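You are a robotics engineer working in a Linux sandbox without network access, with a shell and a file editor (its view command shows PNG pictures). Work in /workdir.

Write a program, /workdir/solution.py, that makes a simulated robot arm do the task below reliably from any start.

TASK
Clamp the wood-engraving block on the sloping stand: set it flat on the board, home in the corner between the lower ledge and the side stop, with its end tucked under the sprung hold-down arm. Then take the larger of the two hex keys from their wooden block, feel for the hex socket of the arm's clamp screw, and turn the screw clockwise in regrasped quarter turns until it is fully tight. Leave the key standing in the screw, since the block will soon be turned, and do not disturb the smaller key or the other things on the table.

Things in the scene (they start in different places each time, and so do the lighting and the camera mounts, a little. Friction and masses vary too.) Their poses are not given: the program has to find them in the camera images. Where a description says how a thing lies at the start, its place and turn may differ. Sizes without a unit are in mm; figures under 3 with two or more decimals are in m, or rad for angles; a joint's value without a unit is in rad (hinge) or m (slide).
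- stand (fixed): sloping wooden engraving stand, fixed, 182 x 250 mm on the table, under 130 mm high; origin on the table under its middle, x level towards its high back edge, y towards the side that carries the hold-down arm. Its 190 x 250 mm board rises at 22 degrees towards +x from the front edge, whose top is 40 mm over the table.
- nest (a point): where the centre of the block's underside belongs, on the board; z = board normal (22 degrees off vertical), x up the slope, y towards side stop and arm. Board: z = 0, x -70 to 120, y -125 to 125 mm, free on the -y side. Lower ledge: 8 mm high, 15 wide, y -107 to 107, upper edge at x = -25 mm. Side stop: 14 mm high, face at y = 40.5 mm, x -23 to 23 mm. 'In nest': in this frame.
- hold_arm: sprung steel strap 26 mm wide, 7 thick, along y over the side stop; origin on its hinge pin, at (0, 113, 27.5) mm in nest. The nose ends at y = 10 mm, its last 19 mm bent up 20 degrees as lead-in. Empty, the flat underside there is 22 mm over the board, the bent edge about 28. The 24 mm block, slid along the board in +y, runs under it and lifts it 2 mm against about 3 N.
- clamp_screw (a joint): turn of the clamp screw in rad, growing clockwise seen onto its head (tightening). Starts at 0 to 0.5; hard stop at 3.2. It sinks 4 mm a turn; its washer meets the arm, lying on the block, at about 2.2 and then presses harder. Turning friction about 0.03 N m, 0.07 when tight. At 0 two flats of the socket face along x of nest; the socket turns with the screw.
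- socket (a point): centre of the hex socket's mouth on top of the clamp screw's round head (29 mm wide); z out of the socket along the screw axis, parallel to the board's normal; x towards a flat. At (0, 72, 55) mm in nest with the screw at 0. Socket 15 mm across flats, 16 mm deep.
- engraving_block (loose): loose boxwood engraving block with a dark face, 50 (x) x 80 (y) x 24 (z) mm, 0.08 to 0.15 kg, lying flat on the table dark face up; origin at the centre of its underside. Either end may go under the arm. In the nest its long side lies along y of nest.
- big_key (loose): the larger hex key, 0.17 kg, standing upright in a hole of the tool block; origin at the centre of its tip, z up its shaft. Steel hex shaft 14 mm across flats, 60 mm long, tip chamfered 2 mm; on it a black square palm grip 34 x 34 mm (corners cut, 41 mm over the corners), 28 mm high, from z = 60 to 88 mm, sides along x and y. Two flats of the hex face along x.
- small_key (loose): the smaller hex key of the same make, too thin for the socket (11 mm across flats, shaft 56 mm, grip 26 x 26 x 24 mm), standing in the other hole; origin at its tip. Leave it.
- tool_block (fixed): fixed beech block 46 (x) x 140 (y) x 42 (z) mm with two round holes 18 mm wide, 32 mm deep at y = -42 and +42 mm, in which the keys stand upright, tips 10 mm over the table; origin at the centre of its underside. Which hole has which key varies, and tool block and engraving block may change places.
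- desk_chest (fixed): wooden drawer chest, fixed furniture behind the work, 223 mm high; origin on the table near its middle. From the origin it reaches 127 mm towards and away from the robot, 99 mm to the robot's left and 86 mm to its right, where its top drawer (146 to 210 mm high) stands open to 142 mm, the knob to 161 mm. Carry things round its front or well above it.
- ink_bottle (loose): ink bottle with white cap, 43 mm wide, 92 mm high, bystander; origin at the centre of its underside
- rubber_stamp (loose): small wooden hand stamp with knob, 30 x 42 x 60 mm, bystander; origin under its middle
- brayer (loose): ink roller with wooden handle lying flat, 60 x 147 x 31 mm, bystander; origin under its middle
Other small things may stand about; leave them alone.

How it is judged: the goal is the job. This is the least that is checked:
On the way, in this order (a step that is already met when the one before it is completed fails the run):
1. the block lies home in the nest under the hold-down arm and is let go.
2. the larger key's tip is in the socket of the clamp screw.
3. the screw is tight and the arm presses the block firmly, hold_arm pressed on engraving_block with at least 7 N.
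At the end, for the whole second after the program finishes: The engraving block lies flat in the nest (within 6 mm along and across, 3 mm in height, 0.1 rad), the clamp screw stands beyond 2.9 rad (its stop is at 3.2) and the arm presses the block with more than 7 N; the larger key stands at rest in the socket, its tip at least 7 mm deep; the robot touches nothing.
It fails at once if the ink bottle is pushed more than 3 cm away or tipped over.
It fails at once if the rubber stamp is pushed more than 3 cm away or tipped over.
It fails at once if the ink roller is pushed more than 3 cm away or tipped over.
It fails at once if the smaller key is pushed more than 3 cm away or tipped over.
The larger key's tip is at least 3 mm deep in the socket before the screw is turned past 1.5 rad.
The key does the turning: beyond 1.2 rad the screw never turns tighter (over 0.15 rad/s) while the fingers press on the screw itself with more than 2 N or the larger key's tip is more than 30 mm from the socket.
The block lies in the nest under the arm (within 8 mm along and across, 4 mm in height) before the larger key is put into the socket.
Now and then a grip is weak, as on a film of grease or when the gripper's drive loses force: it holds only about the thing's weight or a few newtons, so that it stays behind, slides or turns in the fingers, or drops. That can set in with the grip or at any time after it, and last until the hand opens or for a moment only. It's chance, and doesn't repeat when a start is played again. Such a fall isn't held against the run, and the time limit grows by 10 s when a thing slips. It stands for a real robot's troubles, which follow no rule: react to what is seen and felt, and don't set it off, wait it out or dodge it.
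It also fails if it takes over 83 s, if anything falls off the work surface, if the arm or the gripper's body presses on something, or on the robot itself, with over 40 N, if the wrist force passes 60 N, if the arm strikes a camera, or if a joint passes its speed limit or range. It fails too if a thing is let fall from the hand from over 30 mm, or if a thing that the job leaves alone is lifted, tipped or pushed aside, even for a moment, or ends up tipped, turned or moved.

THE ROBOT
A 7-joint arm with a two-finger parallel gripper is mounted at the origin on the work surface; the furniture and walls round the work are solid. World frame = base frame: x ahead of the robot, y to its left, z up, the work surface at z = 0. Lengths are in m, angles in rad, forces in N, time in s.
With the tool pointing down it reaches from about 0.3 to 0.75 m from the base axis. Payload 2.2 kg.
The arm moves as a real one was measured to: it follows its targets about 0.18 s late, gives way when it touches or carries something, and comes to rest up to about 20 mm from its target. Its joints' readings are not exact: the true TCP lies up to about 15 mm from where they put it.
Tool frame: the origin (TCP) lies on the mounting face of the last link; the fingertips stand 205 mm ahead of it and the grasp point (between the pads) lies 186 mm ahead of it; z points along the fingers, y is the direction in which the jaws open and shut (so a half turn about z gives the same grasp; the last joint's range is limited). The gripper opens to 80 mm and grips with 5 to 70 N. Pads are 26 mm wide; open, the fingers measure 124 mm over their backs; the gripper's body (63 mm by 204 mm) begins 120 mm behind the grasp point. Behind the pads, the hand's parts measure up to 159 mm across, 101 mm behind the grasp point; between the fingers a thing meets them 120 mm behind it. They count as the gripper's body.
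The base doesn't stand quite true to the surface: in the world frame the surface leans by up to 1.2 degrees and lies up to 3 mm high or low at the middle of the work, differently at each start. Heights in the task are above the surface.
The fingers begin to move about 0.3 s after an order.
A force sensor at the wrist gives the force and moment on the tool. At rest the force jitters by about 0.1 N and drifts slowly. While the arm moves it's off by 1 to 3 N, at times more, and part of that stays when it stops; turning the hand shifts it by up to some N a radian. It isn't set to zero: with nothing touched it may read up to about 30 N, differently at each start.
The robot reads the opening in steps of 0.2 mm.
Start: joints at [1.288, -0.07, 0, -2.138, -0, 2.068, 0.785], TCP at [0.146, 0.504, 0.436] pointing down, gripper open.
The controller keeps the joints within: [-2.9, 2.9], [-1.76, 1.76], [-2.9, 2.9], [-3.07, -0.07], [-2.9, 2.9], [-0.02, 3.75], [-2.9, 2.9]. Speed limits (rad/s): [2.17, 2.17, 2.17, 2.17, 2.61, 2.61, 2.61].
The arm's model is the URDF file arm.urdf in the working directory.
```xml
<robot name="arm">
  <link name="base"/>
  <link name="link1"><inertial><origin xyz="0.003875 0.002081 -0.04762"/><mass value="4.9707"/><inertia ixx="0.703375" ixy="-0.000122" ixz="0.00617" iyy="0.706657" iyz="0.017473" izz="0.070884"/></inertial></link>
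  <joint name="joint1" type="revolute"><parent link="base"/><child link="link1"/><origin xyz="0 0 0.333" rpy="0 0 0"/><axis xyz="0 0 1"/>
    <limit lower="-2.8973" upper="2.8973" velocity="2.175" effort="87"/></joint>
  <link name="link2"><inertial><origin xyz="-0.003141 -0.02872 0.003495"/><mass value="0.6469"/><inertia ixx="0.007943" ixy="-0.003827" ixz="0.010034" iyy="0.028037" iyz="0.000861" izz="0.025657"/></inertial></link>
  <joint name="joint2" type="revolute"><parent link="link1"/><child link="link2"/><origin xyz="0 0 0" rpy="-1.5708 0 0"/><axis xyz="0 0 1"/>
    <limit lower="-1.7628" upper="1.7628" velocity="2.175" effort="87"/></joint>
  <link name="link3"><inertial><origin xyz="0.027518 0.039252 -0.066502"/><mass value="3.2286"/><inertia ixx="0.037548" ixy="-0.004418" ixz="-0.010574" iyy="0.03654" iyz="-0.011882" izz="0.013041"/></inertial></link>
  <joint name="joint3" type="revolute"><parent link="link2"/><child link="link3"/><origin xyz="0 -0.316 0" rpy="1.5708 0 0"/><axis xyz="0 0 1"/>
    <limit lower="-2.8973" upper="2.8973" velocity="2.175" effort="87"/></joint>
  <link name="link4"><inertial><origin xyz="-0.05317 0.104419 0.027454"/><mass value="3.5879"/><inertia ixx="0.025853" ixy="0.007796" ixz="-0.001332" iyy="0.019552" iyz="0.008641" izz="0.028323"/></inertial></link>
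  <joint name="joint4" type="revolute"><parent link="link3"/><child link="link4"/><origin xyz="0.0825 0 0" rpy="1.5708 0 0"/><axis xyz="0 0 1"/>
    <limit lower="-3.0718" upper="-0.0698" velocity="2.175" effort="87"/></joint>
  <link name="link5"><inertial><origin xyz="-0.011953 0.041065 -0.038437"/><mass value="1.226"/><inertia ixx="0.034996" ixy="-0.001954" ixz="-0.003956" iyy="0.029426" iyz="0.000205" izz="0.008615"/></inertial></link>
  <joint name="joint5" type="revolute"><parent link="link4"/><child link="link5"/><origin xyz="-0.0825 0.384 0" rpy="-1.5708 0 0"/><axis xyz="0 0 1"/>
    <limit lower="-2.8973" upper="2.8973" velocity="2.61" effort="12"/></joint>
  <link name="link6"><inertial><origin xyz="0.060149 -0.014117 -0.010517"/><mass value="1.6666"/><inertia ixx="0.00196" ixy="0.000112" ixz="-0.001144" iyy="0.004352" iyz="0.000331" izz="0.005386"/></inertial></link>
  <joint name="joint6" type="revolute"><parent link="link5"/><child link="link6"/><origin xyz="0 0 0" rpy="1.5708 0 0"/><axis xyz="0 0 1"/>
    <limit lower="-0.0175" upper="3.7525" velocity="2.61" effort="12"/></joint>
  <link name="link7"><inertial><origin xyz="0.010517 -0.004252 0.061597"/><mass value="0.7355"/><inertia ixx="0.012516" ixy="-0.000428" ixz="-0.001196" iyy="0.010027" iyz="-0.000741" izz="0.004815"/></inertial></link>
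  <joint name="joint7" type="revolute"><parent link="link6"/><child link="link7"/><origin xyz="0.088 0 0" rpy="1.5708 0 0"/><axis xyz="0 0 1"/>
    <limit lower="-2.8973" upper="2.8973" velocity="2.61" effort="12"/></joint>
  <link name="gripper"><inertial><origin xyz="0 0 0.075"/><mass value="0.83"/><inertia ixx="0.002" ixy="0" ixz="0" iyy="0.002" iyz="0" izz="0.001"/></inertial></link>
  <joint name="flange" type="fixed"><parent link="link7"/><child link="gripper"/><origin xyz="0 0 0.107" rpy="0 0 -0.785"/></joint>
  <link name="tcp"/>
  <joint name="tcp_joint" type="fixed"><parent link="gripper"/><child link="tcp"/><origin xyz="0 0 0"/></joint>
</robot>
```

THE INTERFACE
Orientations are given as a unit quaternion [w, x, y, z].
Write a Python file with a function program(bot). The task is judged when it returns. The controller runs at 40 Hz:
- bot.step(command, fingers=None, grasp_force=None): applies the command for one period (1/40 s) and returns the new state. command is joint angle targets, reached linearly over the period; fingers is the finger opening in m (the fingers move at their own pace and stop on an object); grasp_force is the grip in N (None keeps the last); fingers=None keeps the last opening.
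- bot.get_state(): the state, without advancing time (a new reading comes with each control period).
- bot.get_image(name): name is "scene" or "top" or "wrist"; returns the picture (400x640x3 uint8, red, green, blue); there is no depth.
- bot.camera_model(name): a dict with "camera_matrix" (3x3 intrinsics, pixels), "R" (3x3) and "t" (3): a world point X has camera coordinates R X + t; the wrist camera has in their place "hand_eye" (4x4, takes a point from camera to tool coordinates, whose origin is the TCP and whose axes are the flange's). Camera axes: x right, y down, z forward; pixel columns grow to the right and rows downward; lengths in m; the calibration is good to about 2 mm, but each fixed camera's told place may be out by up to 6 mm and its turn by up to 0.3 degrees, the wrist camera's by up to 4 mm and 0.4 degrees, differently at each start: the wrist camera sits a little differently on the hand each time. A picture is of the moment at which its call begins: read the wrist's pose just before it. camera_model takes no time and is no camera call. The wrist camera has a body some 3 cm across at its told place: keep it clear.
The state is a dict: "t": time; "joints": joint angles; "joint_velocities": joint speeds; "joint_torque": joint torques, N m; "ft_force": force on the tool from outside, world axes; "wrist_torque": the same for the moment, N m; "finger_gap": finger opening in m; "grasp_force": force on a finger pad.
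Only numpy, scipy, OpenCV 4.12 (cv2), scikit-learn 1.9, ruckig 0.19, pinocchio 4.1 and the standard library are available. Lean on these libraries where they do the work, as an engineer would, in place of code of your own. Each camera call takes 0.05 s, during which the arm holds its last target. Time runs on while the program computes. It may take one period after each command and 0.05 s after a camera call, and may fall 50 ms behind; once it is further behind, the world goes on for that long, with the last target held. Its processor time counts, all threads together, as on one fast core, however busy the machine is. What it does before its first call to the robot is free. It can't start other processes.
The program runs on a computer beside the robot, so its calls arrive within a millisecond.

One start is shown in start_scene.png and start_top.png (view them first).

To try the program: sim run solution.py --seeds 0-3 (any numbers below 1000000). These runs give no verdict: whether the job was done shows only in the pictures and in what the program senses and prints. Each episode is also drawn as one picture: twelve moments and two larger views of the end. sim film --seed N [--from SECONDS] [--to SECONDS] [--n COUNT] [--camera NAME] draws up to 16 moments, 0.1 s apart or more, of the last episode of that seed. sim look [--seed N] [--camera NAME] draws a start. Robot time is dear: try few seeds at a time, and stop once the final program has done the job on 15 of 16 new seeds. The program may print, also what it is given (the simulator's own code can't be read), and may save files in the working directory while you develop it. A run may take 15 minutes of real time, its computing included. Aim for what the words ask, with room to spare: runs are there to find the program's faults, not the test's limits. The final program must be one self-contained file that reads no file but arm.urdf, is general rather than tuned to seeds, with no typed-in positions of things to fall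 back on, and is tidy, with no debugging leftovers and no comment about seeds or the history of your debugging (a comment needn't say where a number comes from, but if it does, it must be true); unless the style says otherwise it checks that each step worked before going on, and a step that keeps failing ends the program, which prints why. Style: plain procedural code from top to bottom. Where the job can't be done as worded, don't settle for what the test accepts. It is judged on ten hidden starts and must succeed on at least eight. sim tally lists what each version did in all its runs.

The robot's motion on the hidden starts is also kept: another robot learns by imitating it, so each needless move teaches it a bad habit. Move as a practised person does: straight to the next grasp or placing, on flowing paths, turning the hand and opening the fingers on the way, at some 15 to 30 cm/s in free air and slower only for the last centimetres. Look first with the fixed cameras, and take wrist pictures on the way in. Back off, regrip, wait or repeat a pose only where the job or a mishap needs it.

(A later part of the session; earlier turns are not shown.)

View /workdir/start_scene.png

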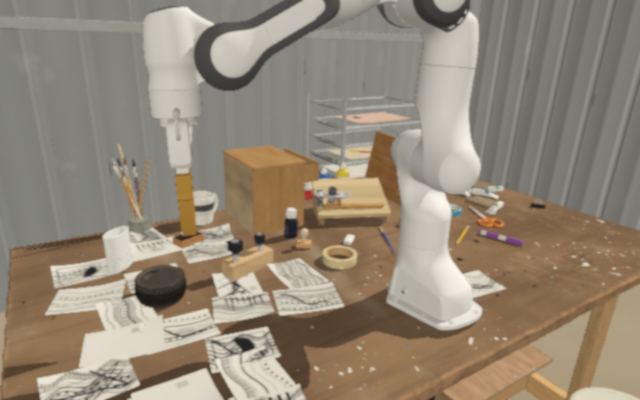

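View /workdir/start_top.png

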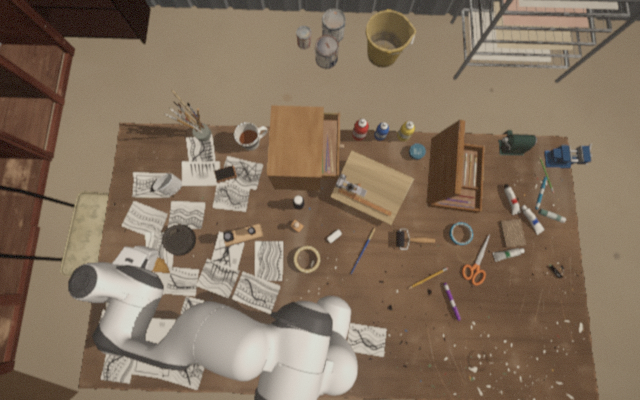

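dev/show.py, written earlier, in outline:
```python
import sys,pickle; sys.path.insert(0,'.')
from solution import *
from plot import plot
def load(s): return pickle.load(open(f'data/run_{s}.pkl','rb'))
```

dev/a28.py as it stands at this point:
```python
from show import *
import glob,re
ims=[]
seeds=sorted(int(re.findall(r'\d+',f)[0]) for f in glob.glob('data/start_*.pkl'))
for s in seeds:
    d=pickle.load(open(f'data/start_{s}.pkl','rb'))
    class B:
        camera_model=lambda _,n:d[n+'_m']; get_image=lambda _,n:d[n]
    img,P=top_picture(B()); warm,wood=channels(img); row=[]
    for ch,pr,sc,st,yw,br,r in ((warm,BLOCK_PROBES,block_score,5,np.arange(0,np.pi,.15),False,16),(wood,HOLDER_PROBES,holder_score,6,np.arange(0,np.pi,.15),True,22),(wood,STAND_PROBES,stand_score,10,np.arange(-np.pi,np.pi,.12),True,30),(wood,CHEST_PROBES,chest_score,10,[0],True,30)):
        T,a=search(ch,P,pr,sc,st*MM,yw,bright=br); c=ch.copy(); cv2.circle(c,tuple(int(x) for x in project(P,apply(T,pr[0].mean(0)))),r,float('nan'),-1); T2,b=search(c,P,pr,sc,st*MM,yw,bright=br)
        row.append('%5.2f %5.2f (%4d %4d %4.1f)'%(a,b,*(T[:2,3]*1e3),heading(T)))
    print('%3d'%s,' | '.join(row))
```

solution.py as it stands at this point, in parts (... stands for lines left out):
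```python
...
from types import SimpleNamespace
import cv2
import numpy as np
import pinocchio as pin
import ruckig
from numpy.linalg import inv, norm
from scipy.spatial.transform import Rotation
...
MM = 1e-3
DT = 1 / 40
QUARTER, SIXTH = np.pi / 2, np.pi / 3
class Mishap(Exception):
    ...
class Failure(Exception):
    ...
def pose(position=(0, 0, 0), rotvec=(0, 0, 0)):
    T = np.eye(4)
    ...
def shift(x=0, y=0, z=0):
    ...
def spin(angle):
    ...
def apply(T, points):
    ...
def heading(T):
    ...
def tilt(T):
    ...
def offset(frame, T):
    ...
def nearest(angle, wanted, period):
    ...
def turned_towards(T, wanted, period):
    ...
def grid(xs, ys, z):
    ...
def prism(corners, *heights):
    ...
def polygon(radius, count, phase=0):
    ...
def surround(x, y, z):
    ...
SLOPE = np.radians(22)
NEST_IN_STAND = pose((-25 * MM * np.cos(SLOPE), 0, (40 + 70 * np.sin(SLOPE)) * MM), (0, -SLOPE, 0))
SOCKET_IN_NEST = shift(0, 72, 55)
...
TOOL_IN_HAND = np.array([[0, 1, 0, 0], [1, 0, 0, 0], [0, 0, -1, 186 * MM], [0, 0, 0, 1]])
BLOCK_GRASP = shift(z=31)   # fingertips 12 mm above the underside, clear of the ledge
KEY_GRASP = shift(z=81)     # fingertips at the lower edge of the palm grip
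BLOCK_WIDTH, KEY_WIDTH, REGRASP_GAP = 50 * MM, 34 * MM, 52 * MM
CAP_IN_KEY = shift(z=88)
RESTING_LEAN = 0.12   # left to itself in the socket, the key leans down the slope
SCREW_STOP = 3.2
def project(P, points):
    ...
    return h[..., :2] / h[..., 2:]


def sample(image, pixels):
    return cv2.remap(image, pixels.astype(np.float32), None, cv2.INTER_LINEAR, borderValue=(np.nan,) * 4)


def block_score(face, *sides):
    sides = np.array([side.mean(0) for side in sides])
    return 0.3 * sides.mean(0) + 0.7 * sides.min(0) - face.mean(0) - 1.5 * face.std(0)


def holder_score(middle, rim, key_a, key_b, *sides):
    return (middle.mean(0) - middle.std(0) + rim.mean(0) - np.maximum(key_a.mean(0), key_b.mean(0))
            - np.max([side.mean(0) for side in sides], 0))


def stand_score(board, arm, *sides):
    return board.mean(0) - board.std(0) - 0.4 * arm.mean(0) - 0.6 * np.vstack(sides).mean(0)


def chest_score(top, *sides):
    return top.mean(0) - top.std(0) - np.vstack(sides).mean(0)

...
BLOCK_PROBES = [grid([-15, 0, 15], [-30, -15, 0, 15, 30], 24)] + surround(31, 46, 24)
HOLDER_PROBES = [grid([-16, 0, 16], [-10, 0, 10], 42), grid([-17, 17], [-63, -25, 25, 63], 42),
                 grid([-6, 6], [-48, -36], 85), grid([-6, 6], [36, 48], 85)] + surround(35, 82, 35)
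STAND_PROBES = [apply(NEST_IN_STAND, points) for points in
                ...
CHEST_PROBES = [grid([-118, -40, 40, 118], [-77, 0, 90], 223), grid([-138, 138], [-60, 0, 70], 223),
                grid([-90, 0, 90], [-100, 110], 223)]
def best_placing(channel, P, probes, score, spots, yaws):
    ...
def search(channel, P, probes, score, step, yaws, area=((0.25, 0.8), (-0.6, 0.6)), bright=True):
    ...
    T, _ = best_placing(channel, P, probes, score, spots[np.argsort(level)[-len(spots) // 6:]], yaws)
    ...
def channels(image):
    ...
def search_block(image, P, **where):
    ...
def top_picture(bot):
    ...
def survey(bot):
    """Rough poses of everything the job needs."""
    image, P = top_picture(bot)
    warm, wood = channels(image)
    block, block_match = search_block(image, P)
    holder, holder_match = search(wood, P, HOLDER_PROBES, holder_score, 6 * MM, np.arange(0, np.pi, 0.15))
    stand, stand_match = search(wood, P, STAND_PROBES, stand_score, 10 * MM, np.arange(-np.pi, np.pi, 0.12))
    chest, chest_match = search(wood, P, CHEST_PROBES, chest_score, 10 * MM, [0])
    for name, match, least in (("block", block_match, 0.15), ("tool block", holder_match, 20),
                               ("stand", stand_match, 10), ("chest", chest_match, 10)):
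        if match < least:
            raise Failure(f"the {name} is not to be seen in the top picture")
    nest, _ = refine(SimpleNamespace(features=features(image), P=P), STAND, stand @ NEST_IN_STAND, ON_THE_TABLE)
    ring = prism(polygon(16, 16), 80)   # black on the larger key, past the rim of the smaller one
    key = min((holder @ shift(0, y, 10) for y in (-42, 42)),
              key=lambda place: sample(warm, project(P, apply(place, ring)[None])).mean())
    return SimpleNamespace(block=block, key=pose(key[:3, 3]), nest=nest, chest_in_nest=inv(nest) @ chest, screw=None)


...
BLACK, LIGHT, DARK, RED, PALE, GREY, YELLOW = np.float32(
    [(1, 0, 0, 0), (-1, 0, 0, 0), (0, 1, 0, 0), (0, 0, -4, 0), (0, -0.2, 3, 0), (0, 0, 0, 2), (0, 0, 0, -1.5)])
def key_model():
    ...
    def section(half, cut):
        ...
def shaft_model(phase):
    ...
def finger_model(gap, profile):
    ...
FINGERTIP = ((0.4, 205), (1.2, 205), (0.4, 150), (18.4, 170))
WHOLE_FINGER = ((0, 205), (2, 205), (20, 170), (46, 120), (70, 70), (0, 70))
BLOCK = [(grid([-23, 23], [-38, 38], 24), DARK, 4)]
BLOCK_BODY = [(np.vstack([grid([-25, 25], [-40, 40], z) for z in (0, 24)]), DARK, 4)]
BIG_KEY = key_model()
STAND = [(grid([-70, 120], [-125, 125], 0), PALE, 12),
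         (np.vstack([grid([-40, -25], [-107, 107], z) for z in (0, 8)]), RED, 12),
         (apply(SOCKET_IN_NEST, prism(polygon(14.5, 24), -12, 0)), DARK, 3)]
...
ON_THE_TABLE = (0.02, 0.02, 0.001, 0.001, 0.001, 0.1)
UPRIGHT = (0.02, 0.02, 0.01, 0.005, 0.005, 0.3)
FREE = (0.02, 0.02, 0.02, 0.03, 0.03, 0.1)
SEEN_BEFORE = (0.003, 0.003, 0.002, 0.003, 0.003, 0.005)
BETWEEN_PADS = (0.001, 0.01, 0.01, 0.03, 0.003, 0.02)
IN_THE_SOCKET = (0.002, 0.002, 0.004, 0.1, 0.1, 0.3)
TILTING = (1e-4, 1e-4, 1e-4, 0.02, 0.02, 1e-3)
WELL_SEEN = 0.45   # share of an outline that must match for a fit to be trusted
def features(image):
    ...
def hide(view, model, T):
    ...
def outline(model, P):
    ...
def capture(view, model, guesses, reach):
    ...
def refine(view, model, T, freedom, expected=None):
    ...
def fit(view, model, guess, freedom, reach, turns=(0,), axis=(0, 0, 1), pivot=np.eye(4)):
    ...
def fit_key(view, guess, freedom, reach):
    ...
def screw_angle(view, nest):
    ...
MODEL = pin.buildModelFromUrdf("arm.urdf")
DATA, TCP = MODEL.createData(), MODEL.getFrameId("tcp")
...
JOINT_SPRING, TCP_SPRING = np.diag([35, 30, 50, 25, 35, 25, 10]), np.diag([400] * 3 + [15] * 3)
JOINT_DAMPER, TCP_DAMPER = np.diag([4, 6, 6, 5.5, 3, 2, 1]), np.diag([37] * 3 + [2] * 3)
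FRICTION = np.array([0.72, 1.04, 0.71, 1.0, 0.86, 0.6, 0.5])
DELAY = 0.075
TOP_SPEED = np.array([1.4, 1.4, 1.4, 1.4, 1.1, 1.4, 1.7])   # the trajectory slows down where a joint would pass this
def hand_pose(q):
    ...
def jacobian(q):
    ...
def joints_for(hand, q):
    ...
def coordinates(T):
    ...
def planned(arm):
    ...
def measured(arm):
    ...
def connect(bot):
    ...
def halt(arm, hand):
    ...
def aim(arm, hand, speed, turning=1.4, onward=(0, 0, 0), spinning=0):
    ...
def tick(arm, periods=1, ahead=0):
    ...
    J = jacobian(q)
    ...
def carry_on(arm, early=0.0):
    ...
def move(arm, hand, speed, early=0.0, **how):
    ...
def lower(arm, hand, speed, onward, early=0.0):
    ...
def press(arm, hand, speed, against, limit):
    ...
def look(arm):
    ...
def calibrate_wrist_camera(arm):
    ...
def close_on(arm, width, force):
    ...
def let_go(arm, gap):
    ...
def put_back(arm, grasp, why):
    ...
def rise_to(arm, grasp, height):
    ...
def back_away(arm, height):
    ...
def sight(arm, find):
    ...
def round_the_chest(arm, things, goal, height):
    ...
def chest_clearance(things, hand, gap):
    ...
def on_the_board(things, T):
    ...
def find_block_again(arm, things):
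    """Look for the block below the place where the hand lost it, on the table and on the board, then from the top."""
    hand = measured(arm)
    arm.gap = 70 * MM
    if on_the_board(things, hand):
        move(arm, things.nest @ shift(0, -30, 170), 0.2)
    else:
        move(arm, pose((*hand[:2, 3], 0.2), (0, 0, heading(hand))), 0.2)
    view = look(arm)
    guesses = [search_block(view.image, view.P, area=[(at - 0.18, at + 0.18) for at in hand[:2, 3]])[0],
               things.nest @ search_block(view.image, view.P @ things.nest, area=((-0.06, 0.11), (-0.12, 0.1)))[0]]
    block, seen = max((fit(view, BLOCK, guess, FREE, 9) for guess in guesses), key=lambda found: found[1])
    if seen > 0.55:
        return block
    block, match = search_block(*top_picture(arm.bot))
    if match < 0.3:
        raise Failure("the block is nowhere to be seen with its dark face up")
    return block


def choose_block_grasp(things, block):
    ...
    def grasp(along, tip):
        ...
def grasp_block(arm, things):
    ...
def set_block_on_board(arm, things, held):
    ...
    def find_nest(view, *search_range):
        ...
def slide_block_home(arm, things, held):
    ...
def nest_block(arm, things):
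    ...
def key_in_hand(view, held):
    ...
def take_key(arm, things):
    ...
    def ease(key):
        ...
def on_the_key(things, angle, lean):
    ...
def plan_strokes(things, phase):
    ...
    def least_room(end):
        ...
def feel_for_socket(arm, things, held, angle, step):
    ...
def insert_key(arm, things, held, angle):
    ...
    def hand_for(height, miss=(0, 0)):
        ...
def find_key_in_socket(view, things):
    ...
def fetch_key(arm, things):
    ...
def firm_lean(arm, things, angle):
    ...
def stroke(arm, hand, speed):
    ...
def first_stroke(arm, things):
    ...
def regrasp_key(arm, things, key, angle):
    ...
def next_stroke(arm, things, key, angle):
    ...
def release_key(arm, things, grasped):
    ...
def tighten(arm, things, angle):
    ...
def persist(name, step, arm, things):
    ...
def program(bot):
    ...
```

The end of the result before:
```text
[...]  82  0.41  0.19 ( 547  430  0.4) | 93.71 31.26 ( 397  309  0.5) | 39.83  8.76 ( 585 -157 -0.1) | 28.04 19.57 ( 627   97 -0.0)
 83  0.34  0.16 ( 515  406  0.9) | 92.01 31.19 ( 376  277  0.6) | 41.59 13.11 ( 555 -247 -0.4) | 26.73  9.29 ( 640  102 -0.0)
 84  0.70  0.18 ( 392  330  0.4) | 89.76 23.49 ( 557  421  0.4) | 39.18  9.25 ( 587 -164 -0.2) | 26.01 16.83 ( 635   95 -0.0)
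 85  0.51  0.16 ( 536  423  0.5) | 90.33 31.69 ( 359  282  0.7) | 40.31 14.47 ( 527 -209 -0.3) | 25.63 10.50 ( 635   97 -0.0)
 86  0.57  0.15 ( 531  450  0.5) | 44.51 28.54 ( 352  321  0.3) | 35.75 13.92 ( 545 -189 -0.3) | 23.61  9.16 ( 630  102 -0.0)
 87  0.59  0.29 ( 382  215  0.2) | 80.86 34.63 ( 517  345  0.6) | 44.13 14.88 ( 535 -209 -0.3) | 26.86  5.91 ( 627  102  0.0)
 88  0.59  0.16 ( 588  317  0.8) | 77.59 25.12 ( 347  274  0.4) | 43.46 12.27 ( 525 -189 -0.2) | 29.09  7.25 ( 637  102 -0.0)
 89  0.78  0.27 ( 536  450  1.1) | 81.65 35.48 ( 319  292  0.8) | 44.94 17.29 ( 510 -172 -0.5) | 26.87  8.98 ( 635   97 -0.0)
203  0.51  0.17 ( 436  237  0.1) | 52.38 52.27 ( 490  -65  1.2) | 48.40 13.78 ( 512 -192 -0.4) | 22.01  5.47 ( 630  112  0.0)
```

```bash
cd /workdir && python3 - <<'E'
import sys; sys.path.insert(0,'dev')
from show import *
rows=[]
for s in (52,203,23,86,75,36):
    d=pickle.load(open(f'data/start_{s}.pkl','rb')); img=d['top']; warm,wood=channels(img); c=lambda a:cv2.resize(a[110:290,150:330],None,fx=1.7,fy=1.7,interpolation=cv2.INTER_CUBIC)
    g=lambda a:cv2.cvtColor(a.clip(0,255).astype(np.uint8),cv2.COLOR_GRAY2RGB)
    rows.append(np.vstack([c(img),c(g(wood*2)),c(g((warm-3)*90))]))
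cv2.imwrite('pics/t.png',np.hstack(rows)[...,::-1])
E
```

View /workdir/pics/t.png

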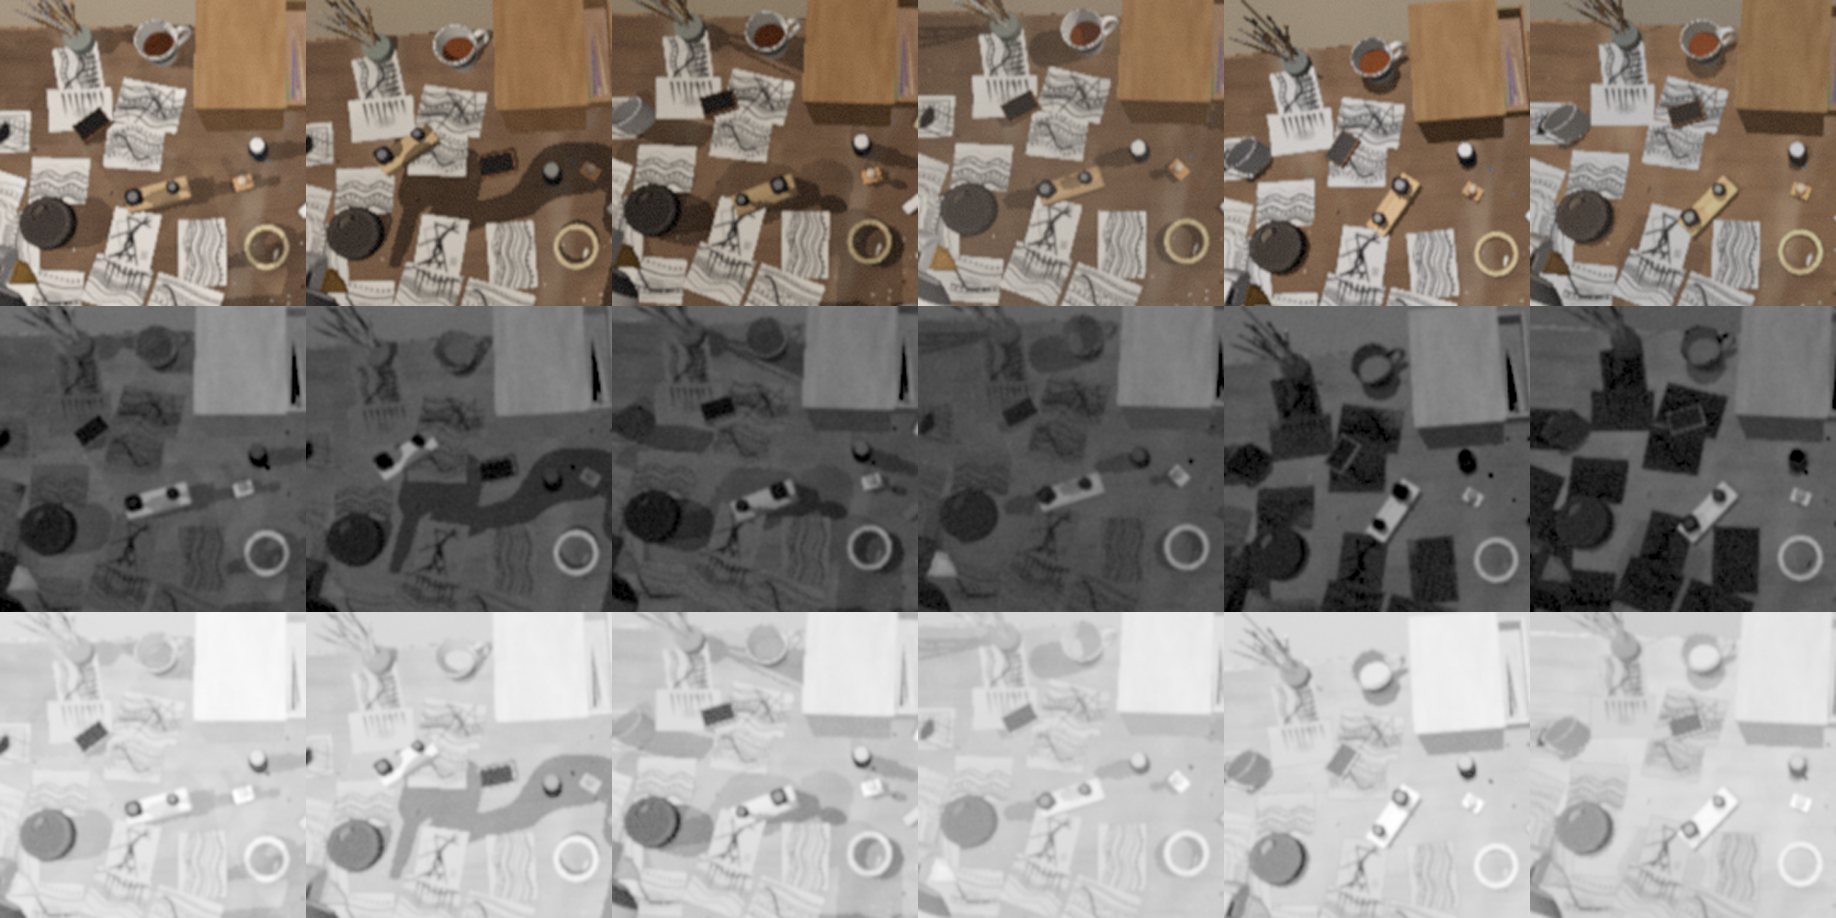

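```bash
cd /workdir && cat > dev/a29.py <<'E'
from show import *
import glob,re,time
seeds=sorted(int(re.findall(r'\d+',f)[0]) for f in glob.glob('data/start_*.pkl')); D={}
for s in seeds:
    d=pickle.load(open(f'data/start_{s}.pkl','rb')); m=d['top_m']; D[s]=(d['top'],np.array(m['camera_matrix'])@np.c_[m['R'],m['t']])
def test(name,chf,pr,sc,st,br,r):
    R=[]; yw=np.arange(0,np.pi,.15)
    for s,(img,P) in D.items():
        ch=chf(img); t0=time.time(); T,a=search(ch,P,pr,sc,st*MM,yw,bright=br); dt=time.time()-t0; c=ch.copy(); cv2.circle(c,tuple(int(x) for x in project(P,apply(T,pr[0].mean(0)))),r,float('nan'),-1); T2,b=search(c,P,pr,sc,st*MM,yw,bright=br)
        ok=.2<T[1,3]<.5 and .28<T[0,3]<.62; R.append((a/b if ok else 0,s,a,b,*(T2[:2,3]*1e3)))
    R=np.array(sorted(R)); print(name,'%.3fs'%dt,'min true %.2f max false %.2f'%(R[:,2].min(),R[:,3].max()),' '.join('%d:%.2f(%d,%d)'%(x[1],x[0],x[4],x[5]) for x in R[:5]))
def ncc(vals):
    def f(*g):
        v=np.vstack(g); t=np.repeat(vals,[len(x) for x in g]).astype(np.float32); t=(t-t.mean())/t.std()
        return t@v/len(t)/(v.std(0)+EPS)
    return f
if __name__=='__main__':
    wood=lambda i:channels(i)[1]; warm=lambda i:channels(i)[0]
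    for EPS in (2,8):
        test('h ncc %d'%EPS,wood,HOLDER_PROBES,ncc([1,1,-.5,-.5,0,0,0,0]),6,True,22)
        def h2(*g): return holder_score(*g)/(np.vstack(g).std(0)+EPS)
        test('h norm',wood,HOLDER_PROBES,h2,6,True,22)
        def h3(m,r,a,b,*s):
            w=np.vstack([m,r]); return (2*w.mean(0)-np.maximum(a.mean(0),b.mean(0))-np.max([x.mean(0) for x in s],0))/(w.std(0)+np.vstack(s).std(0)+2*EPS)
        test('h t',wood,HOLDER_PROBES,h3,6,True,22)
    test('b',warm,BLOCK_PROBES,block_score,5,False,16)
    for EPS in (.03,.1):
        test('b ncc',warm,BLOCK_PROBES,ncc([0,1,1,1,1]),5,False,16)
        def b2(f,*s):
            m=np.array([x.mean(0) for x in s]); return (.3*m.mean(0)+.7*m.min(0)-f.mean(0))/(f.std(0)+EPS)
        test('b t',warm,BLOCK_PROBES,b2,5,False,16)
        def b3(f,*s):
            m=np.array([np.sort(x,0)[:3].mean(0) for x in s]); return (.3*m.mean(0)+.7*m.min(0)-f.mean(0))/(f.std(0)+EPS)
        test('b t low',warm,BLOCK_PROBES,b3,5,False,16)
E
python3 dev/a29.py
```

```text
h ncc 2 0.063s min true 0.74 max false 0.63 203:1.20(493,-65) 23:1.25(508,-67) 0:1.29(511,-71) 39:1.29(757,-310) 70:1.29(481,-46)
h norm 0.081s min true 2.17 max false 2.07 203:1.11(491,-65) 55:1.39(506,-71) 33:1.41(512,-61) 51:1.44(500,-70) 39:1.47(508,-47)
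h t 0.068s min true 2.00 max false 1.78 39:1.28(755,-310) 26:1.47(745,-307) 89:1.56(751,-310) 5:1.60(410,24) 67:1.61(761,-310)
h ncc 8 0.078s min true 0.55 max false 0.51 203:1.18(493,-65) 23:1.19(508,-67) 0:1.29(511,-71) 70:1.29(749,-306) 86:1.32(509,-67)
h norm 0.068s min true 1.73 max false 1.61 203:1.08(491,-65) 33:1.46(512,-62) 23:1.47(509,-68) 55:1.48(506,-71) 0:1.55(508,-77)
h t 0.062s min true 1.58 max false 1.31 39:1.34(755,-310) 26:1.46(745,-307) 70:1.50(751,-306) 203:1.52(752,-301) 89:1.53(751,-310)
b 0.080s min true 0.29 max false 0.32 75:1.23(658,295) 24:1.37(528,68) 67:1.75(731,-139) 50:1.76(685,252) 31:1.81(737,-117)
b ncc 0.087s min true 0.82 max false 0.82 67:1.03(362,-385) 75:1.05(657,296) 31:1.05(737,-117) 63:1.08(331,-350) 73:1.08(727,-137)
b t 0.075s min true 3.83 max false 7.38 1:0.00(578,387) 2:0.00(562,415) 4:0.00(516,390) 12:0.00(522,322) 16:0.00(567,326)
b t low 0.104s min true 3.66 max false 4.68 87:0.00(382,215) 24:1.46(528,68) 20:1.53(722,391) 36:1.55(495,583) 4:1.64(526,63)
b ncc 0.066s min true 0.67 max false 0.71 67:0.00(537,387) 75:1.02(657,295) 60:1.05(331,-352) 31:1.06(737,-117) 63:1.07(331,-350)
b t 0.079s min true 2.18 max false 2.59 24:0.00(587,352) 75:1.44(658,296) 87:1.45(711,-209) 50:1.50(683,252) 4:1.54(526,65)
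b t low 0.099s min true 2.15 max false 1.92 75:1.57(661,292) 31:1.62(737,-117) 73:1.68(727,-137) 87:1.70(711,-209) 67:1.72(362,-385)
```

```bash
cd /workdir && python3 - <<'E'
s=open('solution.py').read()
a=s.index("def block_score"); b=s.index("def stand_score")
s=s[:a]+'''def block_score(face, *sides):
    sides = np.array([np.sort(side, 0)[:3].mean(0) for side in sides])
    return (0.3 * sides.mean(0) + 0.7 * sides.min(0) - face.mean(0)) / (face.std(0) + 0.1)


def holder_score(middle, rim, key_a, key_b, *sides):
    top = np.vstack([middle, rim])
    contrast = 2 * top.mean(0) - np.maximum(key_a.mean(0), key_b.mean(0)) - np.max([side.mean(0) for side in sides], 0)
    return contrast / (top.std(0) + np.vstack(sides).std(0) + 16)


'''+s[b:]
s=s.replace('("block", block_match, 0.15), ("tool block", holder_match, 20)','("block", block_match, 1.3), ("tool block", holder_match, 1.0)')
s=s.replace("if match < 0.3:","if match < 2.1:")
open('solution.py','w').write(s)
E
awk 'length>120{print FILENAME": "FNR": "length}' solution.py
cat > dev/a30.py <<'E'
from a29 import *
ims=[];M=[]
for s,(img,P) in D.items():
    class B:
        camera_model=lambda _,n:pickle.load(open(f'data/start_{s}.pkl','rb'))['top_m']; get_image=lambda _,n:img
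    t=survey(B()); warm,wood=channels(img); h,_=search(wood,P,HOLDER_PROBES,holder_score,6*MM,np.arange(0,np.pi,.15)); ring=prism(polygon(16,16),80)
    v=[sample(warm,project(P,apply(h@shift(0,y,10),ring)[None])).mean() for y in (-42,42)]; M.append((abs(v[0]-v[1]),s))
    c=project(P,apply(h,[0,0,.06])); im=cv2.resize(cv2.getRectSubPix(img,(44,44),tuple(map(float,c))),None,fx=3.4,fy=3.4,interpolation=cv2.INTER_CUBIC)
    u=(project(P,apply(t.key,[0,0,.088]))-c+22)*3.4; cv2.circle(im,tuple(int(x) for x in u),2,(255,0,0),-1); cv2.putText(im,str(s),(2,14),0,.5,(0,0,255),2); ims.append(im)
ims+=[ims[0]*0]*(-len(ims)%12); cv2.imwrite('pics/t.png',np.vstack([np.hstack(ims[i:i+12]) for i in range(0,len(ims),12)])[...,::-1]); print([(round(float(a),2),s) for a,s in sorted(M)[:8]])
for s in (12,13,40,44,46):
    L=load(s)
    for k in (2,3):
        f=[f for f in L['fits'] if f[0]==k and len(f[2])==1][0]
        T,sc=search_block(L['pics'][k][2],f[1],area=[(a-.18,a+.18) for a in f[4][:2,3]]); print(s,k,'%.2f'%sc,offset(f[4],T).round(),end=' | ')
for s in (48,49):
    L=load(s); k=[f[0] for f in L['fits'] if len(f[2])==1 and f[0]>8 and len(f[2][0][0])==4][1]; f=[f for f in L['fits'] if f[0]==k][-1]; n=[g for g in L['fits'] if len(g[2])==3 and g[0]<=k][-1][4]
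    T,sc=search_block(L['pics'][k][2],f[1]@n,area=((-0.06, 0.11), (-0.12, 0.1))); print('\nboard',s,k,sc,offset(f[4],n@T).round())
E
python3 dev/a30.py
```

View /workdir/pics/t.png

```text
[(0.08, 6), (0.12, 5), (0.16, 20), (0.17, 24), (0.17, 26), (0.21, 54), (0.22, 19), (0.24, 78)]
12 2 4.66 [ -2. -10.  -5.] | 12 3 7.66 [-0.  5. -3.] | 13 2 5.73 [ 3.  0. -5.] | 13 3 7.32 [-1. -2. -5.] | 40 2 4.75 [-0.  0. 10.] | 40 3 2.18 [-2.  3. -1.] | 44 2 7.26 [-6.  1. -7.] | 44 3 6.31 [-4.  7.  2.] | 46 2 5.16 [ 1.  5. -0.] | 46 3 6.15 [ 5.  3. -1.] | 
board 48 10 6.943003 [ 2. -5.  3.]

board 49 10 1.5548743 [ 5. -7.  1.]
```

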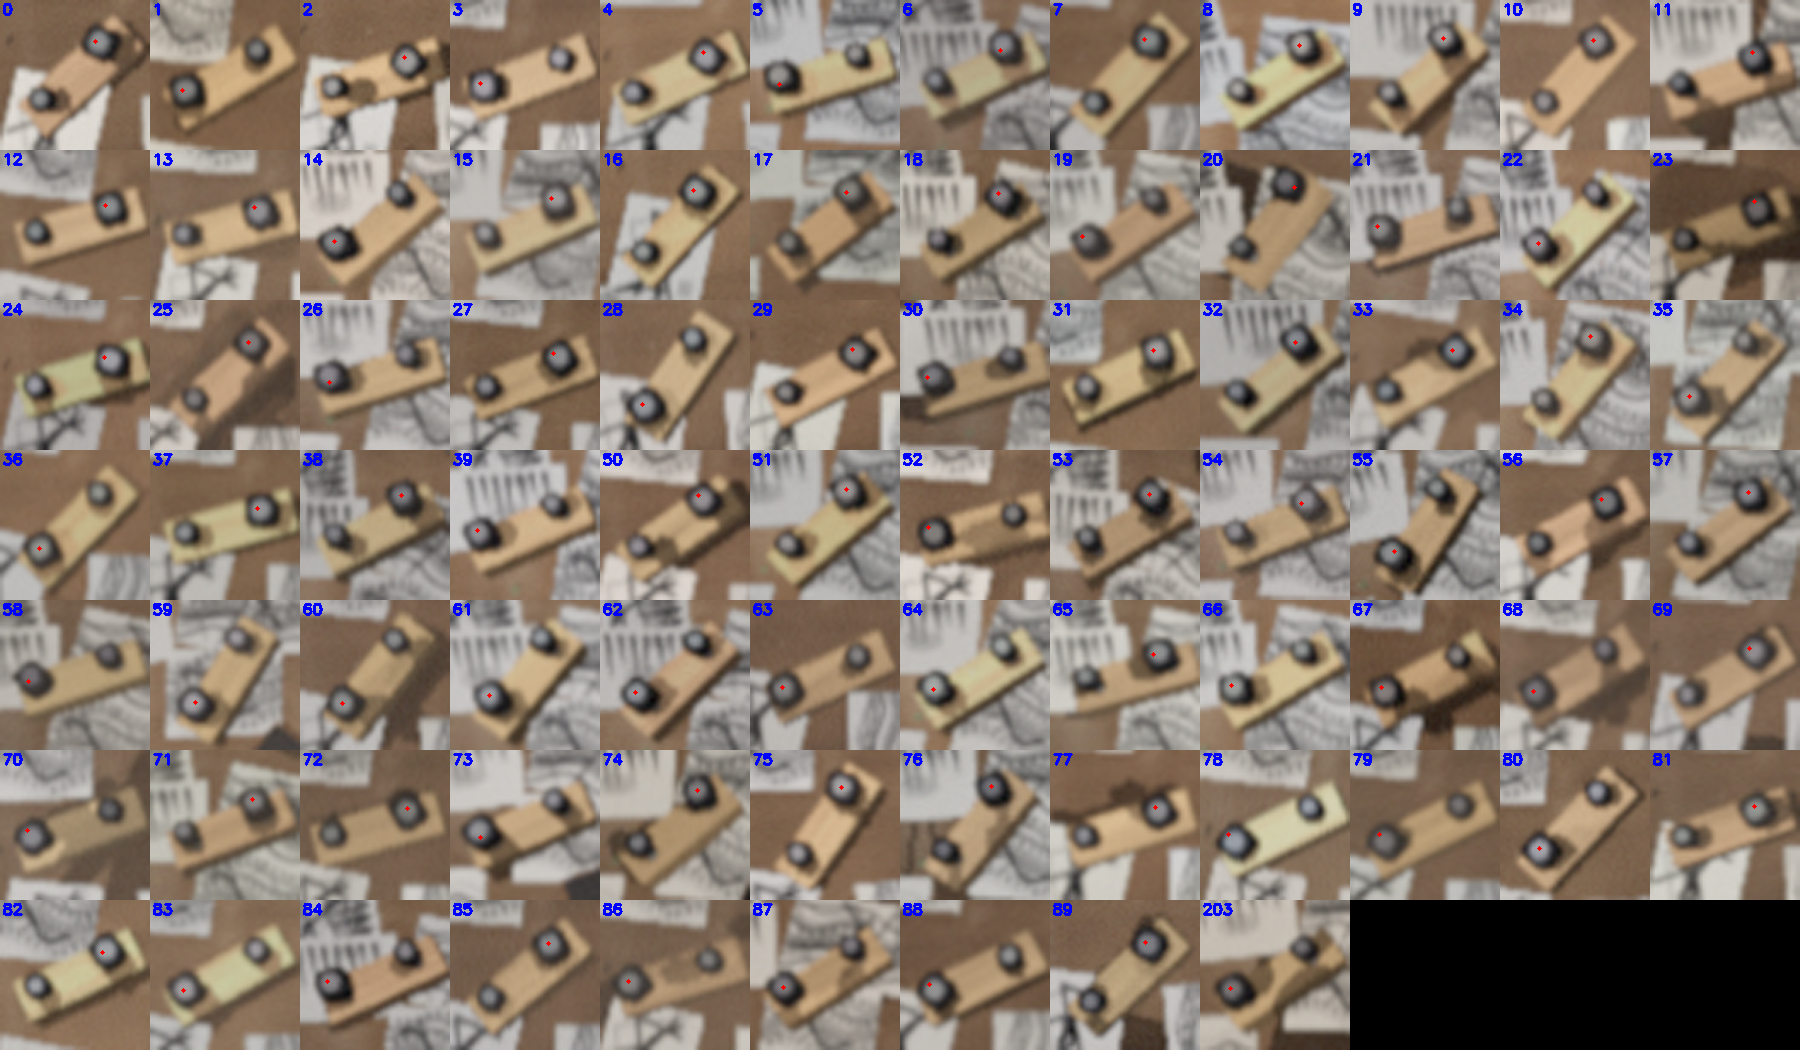

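```bash
cd /workdir && python3 - <<'E'
s=open('solution.py').read()
a=s.index("    ring = prism(polygon(16, 16), 80)"); b=s.index("    return SimpleNamespace(block=block")
s=s[:a]+'''    ring = prism(polygon(16, 16), 80)   # black on the larger key, past the rim of the smaller one
    spots = np.vstack([apply(holder @ shift(y=y), grid(range(-8, 9, 2), range(-8, 9, 2), 10)) for y in (-42, 42)])
    key, _ = best_placing(warm, P, [ring], lambda ring: -ring.mean(0), spots, [0])
'''+s[b:]
s=s.replace("key=pose(key[:3, 3]),","key=key,")
open('solution.py','w').write(s)
E
cat > dev/a31.py <<'E'
from a29 import *
M=[]
for s,(img,P) in D.items():
    warm,wood=channels(img); h,_=search(wood,P,HOLDER_PROBES,holder_score,6*MM,np.arange(0,np.pi,.15)); ring=prism(polygon(16,16),80)
    v=[sample(warm,project(P,apply(h@shift(0,y,10),ring)[None])).mean() for y in (-42,42)]
    w=[-best_placing(warm,P,[ring],lambda r:-r.mean(0),apply(h@shift(y=y),grid(range(-8,9,2),range(-8,9,2),10)),[0])[1] for y in (-42,42)]
    M.append((round(float((w[0]-w[1])*np.sign(v[0]-v[1])),2),s))
print(sorted(M)[:8])
E
python3 dev/a31.py; python3 -m pyflakes solution.py; awk 'length>120' solution.py
```

```text
[(0.26, 35), (0.26, 71), (0.28, 25), (0.28, 58), (0.28, 64), (0.28, 87), (0.3, 10), (0.3, 70)]
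```

```bash
cd /workdir && md5sum solution.py && sim run solution.py --seeds 300-307 | sed 's/peaks (.*limit)/peaks/'
```

```text
c4a7b7113b95e410128369e6597713ac  solution.py
seed 300: ran (40.36 s, 0.26 s of it while the program computed)
  peaks: {'wrist_N': 11.68, 'joint_speed': 0.83}
  printed:
    Fetching the key: the grip has gone weak.
    Done: the block is clamped, and the key standing in the screw shows 3.18 rad.
seed 301: ran (32.94 s, 0.19 s of it while the program computed)
  peaks: {'wrist_N': 11.95, 'joint_speed': 0.69}
  printed:
    Done: the block is clamped, and the key standing in the screw shows 3.20 rad.
seed 302: ran (32.6 s, 0.17 s of it while the program computed)
  peaks: {'wrist_N': 13.51, 'joint_speed': 0.67}
  printed:
    Done: the block is clamped, and the key standing in the screw shows 3.15 rad.
seed 303: ran (35.3 s, 0.17 s of it while the program computed)
  peaks: {'wrist_N': 13.74, 'joint_speed': 0.8}
  printed:
    Done: the block is clamped, and the key standing in the screw shows 3.23 rad.
seed 304: ran (31.99 s, 0.17 s of it while the program computed)
  peaks: {'wrist_N': 13.89, 'joint_speed': 0.61}
  printed:
    Done: the block is clamped, and the key standing in the screw shows 3.19 rad.
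seed 305: ran (32.72 s, 0.22 s of it while the program computed)
  peaks: {'wrist_N': 12.36, 'joint_speed': 0.61}
  printed:
    Done: the block is clamped, and the key standing in the screw shows 3.22 rad.
seed 306: ran (33.51 s, 0.23 s of it while the program computed)
  peaks: {'wrist_N': 14.3, 'joint_speed': 0.67}
  printed:
    Done: the block is clamped, and the key standing in the screw shows 3.21 rad.
seed 307: ran (33.22 s, 0.15 s of it while the program computed)
  peaks: {'wrist_N': 13.11, 'joint_speed': 0.64}
  printed:
    Done: the block is clamped, and the key standing in the screw shows 3.16 rad.
seed 300 drawn, picture: /workdir/pics/film_139_300.png
seed 301 drawn, picture: /workdir/pics/film_139_301.png
seed 302 drawn, picture: /workdir/pics/film_139_302.png
seed 303 drawn, picture: /workdir/pics/film_139_303.png
seed 304 drawn, picture: /workdir/pics/film_139_304.png
seed 305 drawn, picture: /workdir/pics/film_139_305.png
seed 306 drawn, picture: /workdir/pics/film_139_306.png
seed 307 drawn, picture: /workdir/pics/film_139_307.png
8 run
```

```bash
cd /workdir && sim run solution.py --seeds 308-315 | sed 's/peaks (.*limit)/peaks/'; python3 - <<'E'
import cv2,glob,numpy as np
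ims=[]
for s in range(300,316):
    im=cv2.imread(glob.glob(f'pics/film_*_{s}.png')[-1]); c=im[775:1075,150:450].copy(); t=im[780:1080,700:1100]; t=cv2.resize(t,(400,300))[:, 50:250]
    c=np.hstack([c,t]); cv2.putText(c,str(s),(5,22),0,.7,(0,0,255),2); ims.append(c)
cv2.imwrite('pics/t.png',np.vstack([np.hstack(ims[i:i+4]) for i in range(0,16,4)]))
E
sim tally | tail -8
```

View /workdir/pics/t.png

```text
seed 308: ran (34.44 s, 0.22 s of it while the program computed)
  peaks: {'wrist_N': 13.53, 'joint_speed': 0.73}
  printed:
    Done: the block is clamped, and the key standing in the screw shows 3.17 rad.
seed 309: ran (32.65 s, 0.25 s of it while the program computed)
  peaks: {'wrist_N': 13.48, 'joint_speed': 0.68}
  printed:
    Done: the block is clamped, and the key standing in the screw shows 3.24 rad.
seed 310: ran (32.21 s, 0.23 s of it while the program computed)
  peaks: {'wrist_N': 15.76, 'joint_speed': 0.63}
  printed:
    Done: the block is clamped, and the key standing in the screw shows 3.21 rad.
seed 311: ran (40.82 s, 0.17 s of it while the program computed)
  peaks: {'wrist_N': 17.51, 'joint_speed': 0.67}
  printed:
    Turning the key: it twists in the fingers.
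    Done: the block is clamped, and the key standing in the screw shows 3.01 rad.
seed 312: ran (35.88 s, 0.2 s of it while the program computed)
  peaks: {'wrist_N': 16.13, 'joint_speed': 0.81}
  printed:
    Done: the block is clamped, and the key standing in the screw shows 3.23 rad.
seed 313: ran (37.6 s, 0.17 s of it while the program computed)
  peaks: {'wrist_N': 6.42, 'joint_speed': 0.79}
  printed:
    Turning the key: it twists in the fingers.
    Done: the block is clamped, and the key standing in the screw shows 3.11 rad.
seed 314: ran (32.52 s, 0.24 s of it while the program computed)
  peaks: {'wrist_N': 13.36, 'joint_speed': 0.72}
  printed:
    Done: the block is clamped, and the key standing in the screw shows 3.22 rad.
seed 315: ran (38.14 s, 0.12 s of it while the program computed)
  peaks: {'wrist_N': 9.24, 'joint_speed': 0.7}
  printed:
    Done: the block is clamped, and the key standing in the screw shows 3.06 rad.
seed 308 drawn, picture: /workdir/pics/film_147_308.png
seed 309 drawn, picture: /workdir/pics/film_147_309.png
seed 310 drawn, picture: /workdir/pics/film_147_310.png
seed 311 drawn, picture: /workdir/pics/film_147_311.png
seed 312 drawn, picture: /workdir/pics/film_147_312.png
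seed 313 drawn, picture: /workdir/pics/film_147_313.png
seed 314 drawn, picture: /workdir/pics/film_147_314.png
seed 315 drawn, picture: /workdir/pics/film_147_315.png
8 run
version 14, dev/trial.py: 4 runs, on seeds 19,21,35,39; peak wrist force 13 N, highest fall 0 mm, largest shift of a thing to be left alone 0 mm
version 15, dev/trial.py: 3 runs, on seeds 19,22,24; peak wrist force 5 N, highest fall 96 mm, largest shift of a thing to be left alone 0 mm
version 16, dev/trial.py: 8 runs, on seeds 40-47; peak wrist force 14 N, highest fall 0 mm, largest shift of a thing to be left alone 0 mm
version 17, dev/trial.py: 2 runs, on seeds 48-49; peak wrist force 18 N, highest fall 0 mm, largest shift of a thing to be left alone 0 mm
version 18, dev/trial.py: 3 runs, on seeds 25,29,31; peak wrist force 22 N, highest fall 0 mm, largest shift of a thing to be left alone 0 mm
version 19, dev/trial.py: 3 runs, on seeds 1,5,28; peak wrist force 11 N, highest fall 0 mm, largest shift of a thing to be left alone 0 mm
version 20, solution.py: 8 runs, on seeds 200-207; peak wrist force 16 N, highest fall 0 mm, largest shift of a thing to be left alone 0 mm
version 21, solution.py as it stands: 16 runs, on seeds 300-315; peak wrist force 18 N, highest fall 0 mm, largest shift of a thing to be left alone 0 mm
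```

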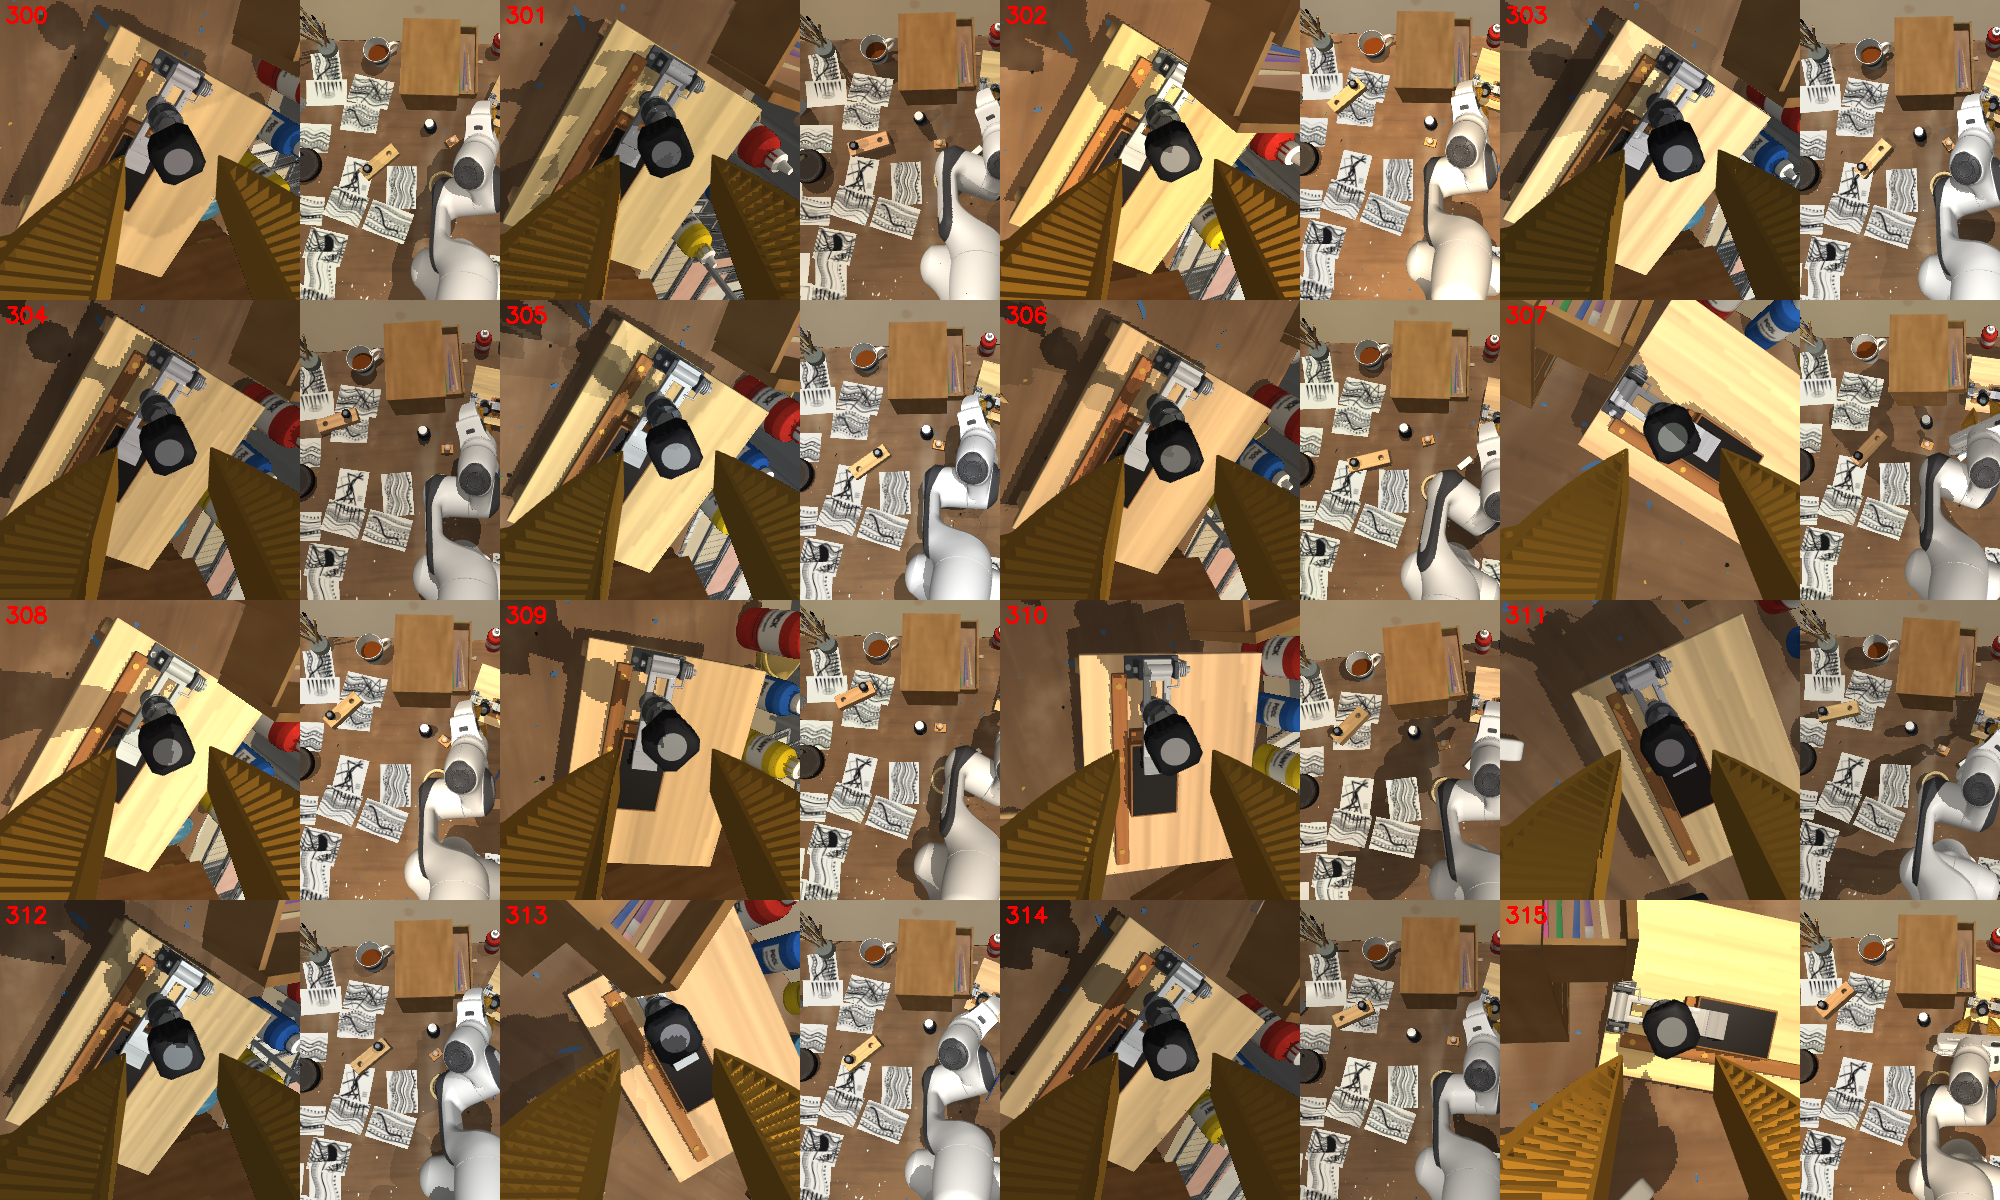

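```bash
cd /workdir && md5sum solution.py; grep -n -i -E "seed|debug|todo|pickle|open\(|print\(" solution.py; grep -n "#" solution.py | grep -v -- '-----'; wc -l solution.py
```

```text
c4a7b7113b95e410128369e6597713ac  solution.py
937:            print(f"Turning the key: {why}.")
960:            print(f"{name}: {why}.")
973:        print(f"Done: the block is clamped, and the key standing in the screw shows {things.screw:.2f} rad.")
975:        print(f"Stopped: {why}.")
93:# The hand frame lies at the grasp point: x along the jaws, y towards the camera, z up the fingers.
95:BLOCK_GRASP = shift(z=31)   # fingertips 12 mm above the underside, clear of the ledge
96:KEY_GRASP = shift(z=81)     # fingertips at the lower edge of the palm grip
99:RESTING_LEAN = 0.12   # left to itself in the socket, the key leans down the slope
133:# Groups of points on and round each thing, in the order in which its score takes them.
196:    ring = prism(polygon(16, 16), 80)   # black on the larger key, past the rim of the smaller one
204:# A model is a list of convex parts: (corners, change of the features on leaving the part, point spacing in mm).
237:# How far a fit may move a pose: standard deviations of x, y, z in metres and of the three turns in radians.
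245:WELL_SEEN = 0.45   # share of an outline that must match for a fit to be trusted
356:# How the arm yields to its targets, from its logged motion and torques: springs and dampers in the joints and
357:# at the TCP, dry friction in the joints, and a delay.
362:TOP_SPEED = np.array([1.4, 1.4, 1.4, 1.4, 1.1, 1.4, 1.7])   # the trajectory slows down where a joint would pass this
941:        settled = tilt(inv(things.nest) @ key) > 0.6 * RESTING_LEAN   # a key jammed between two flats stays upright
975 solution.py
```

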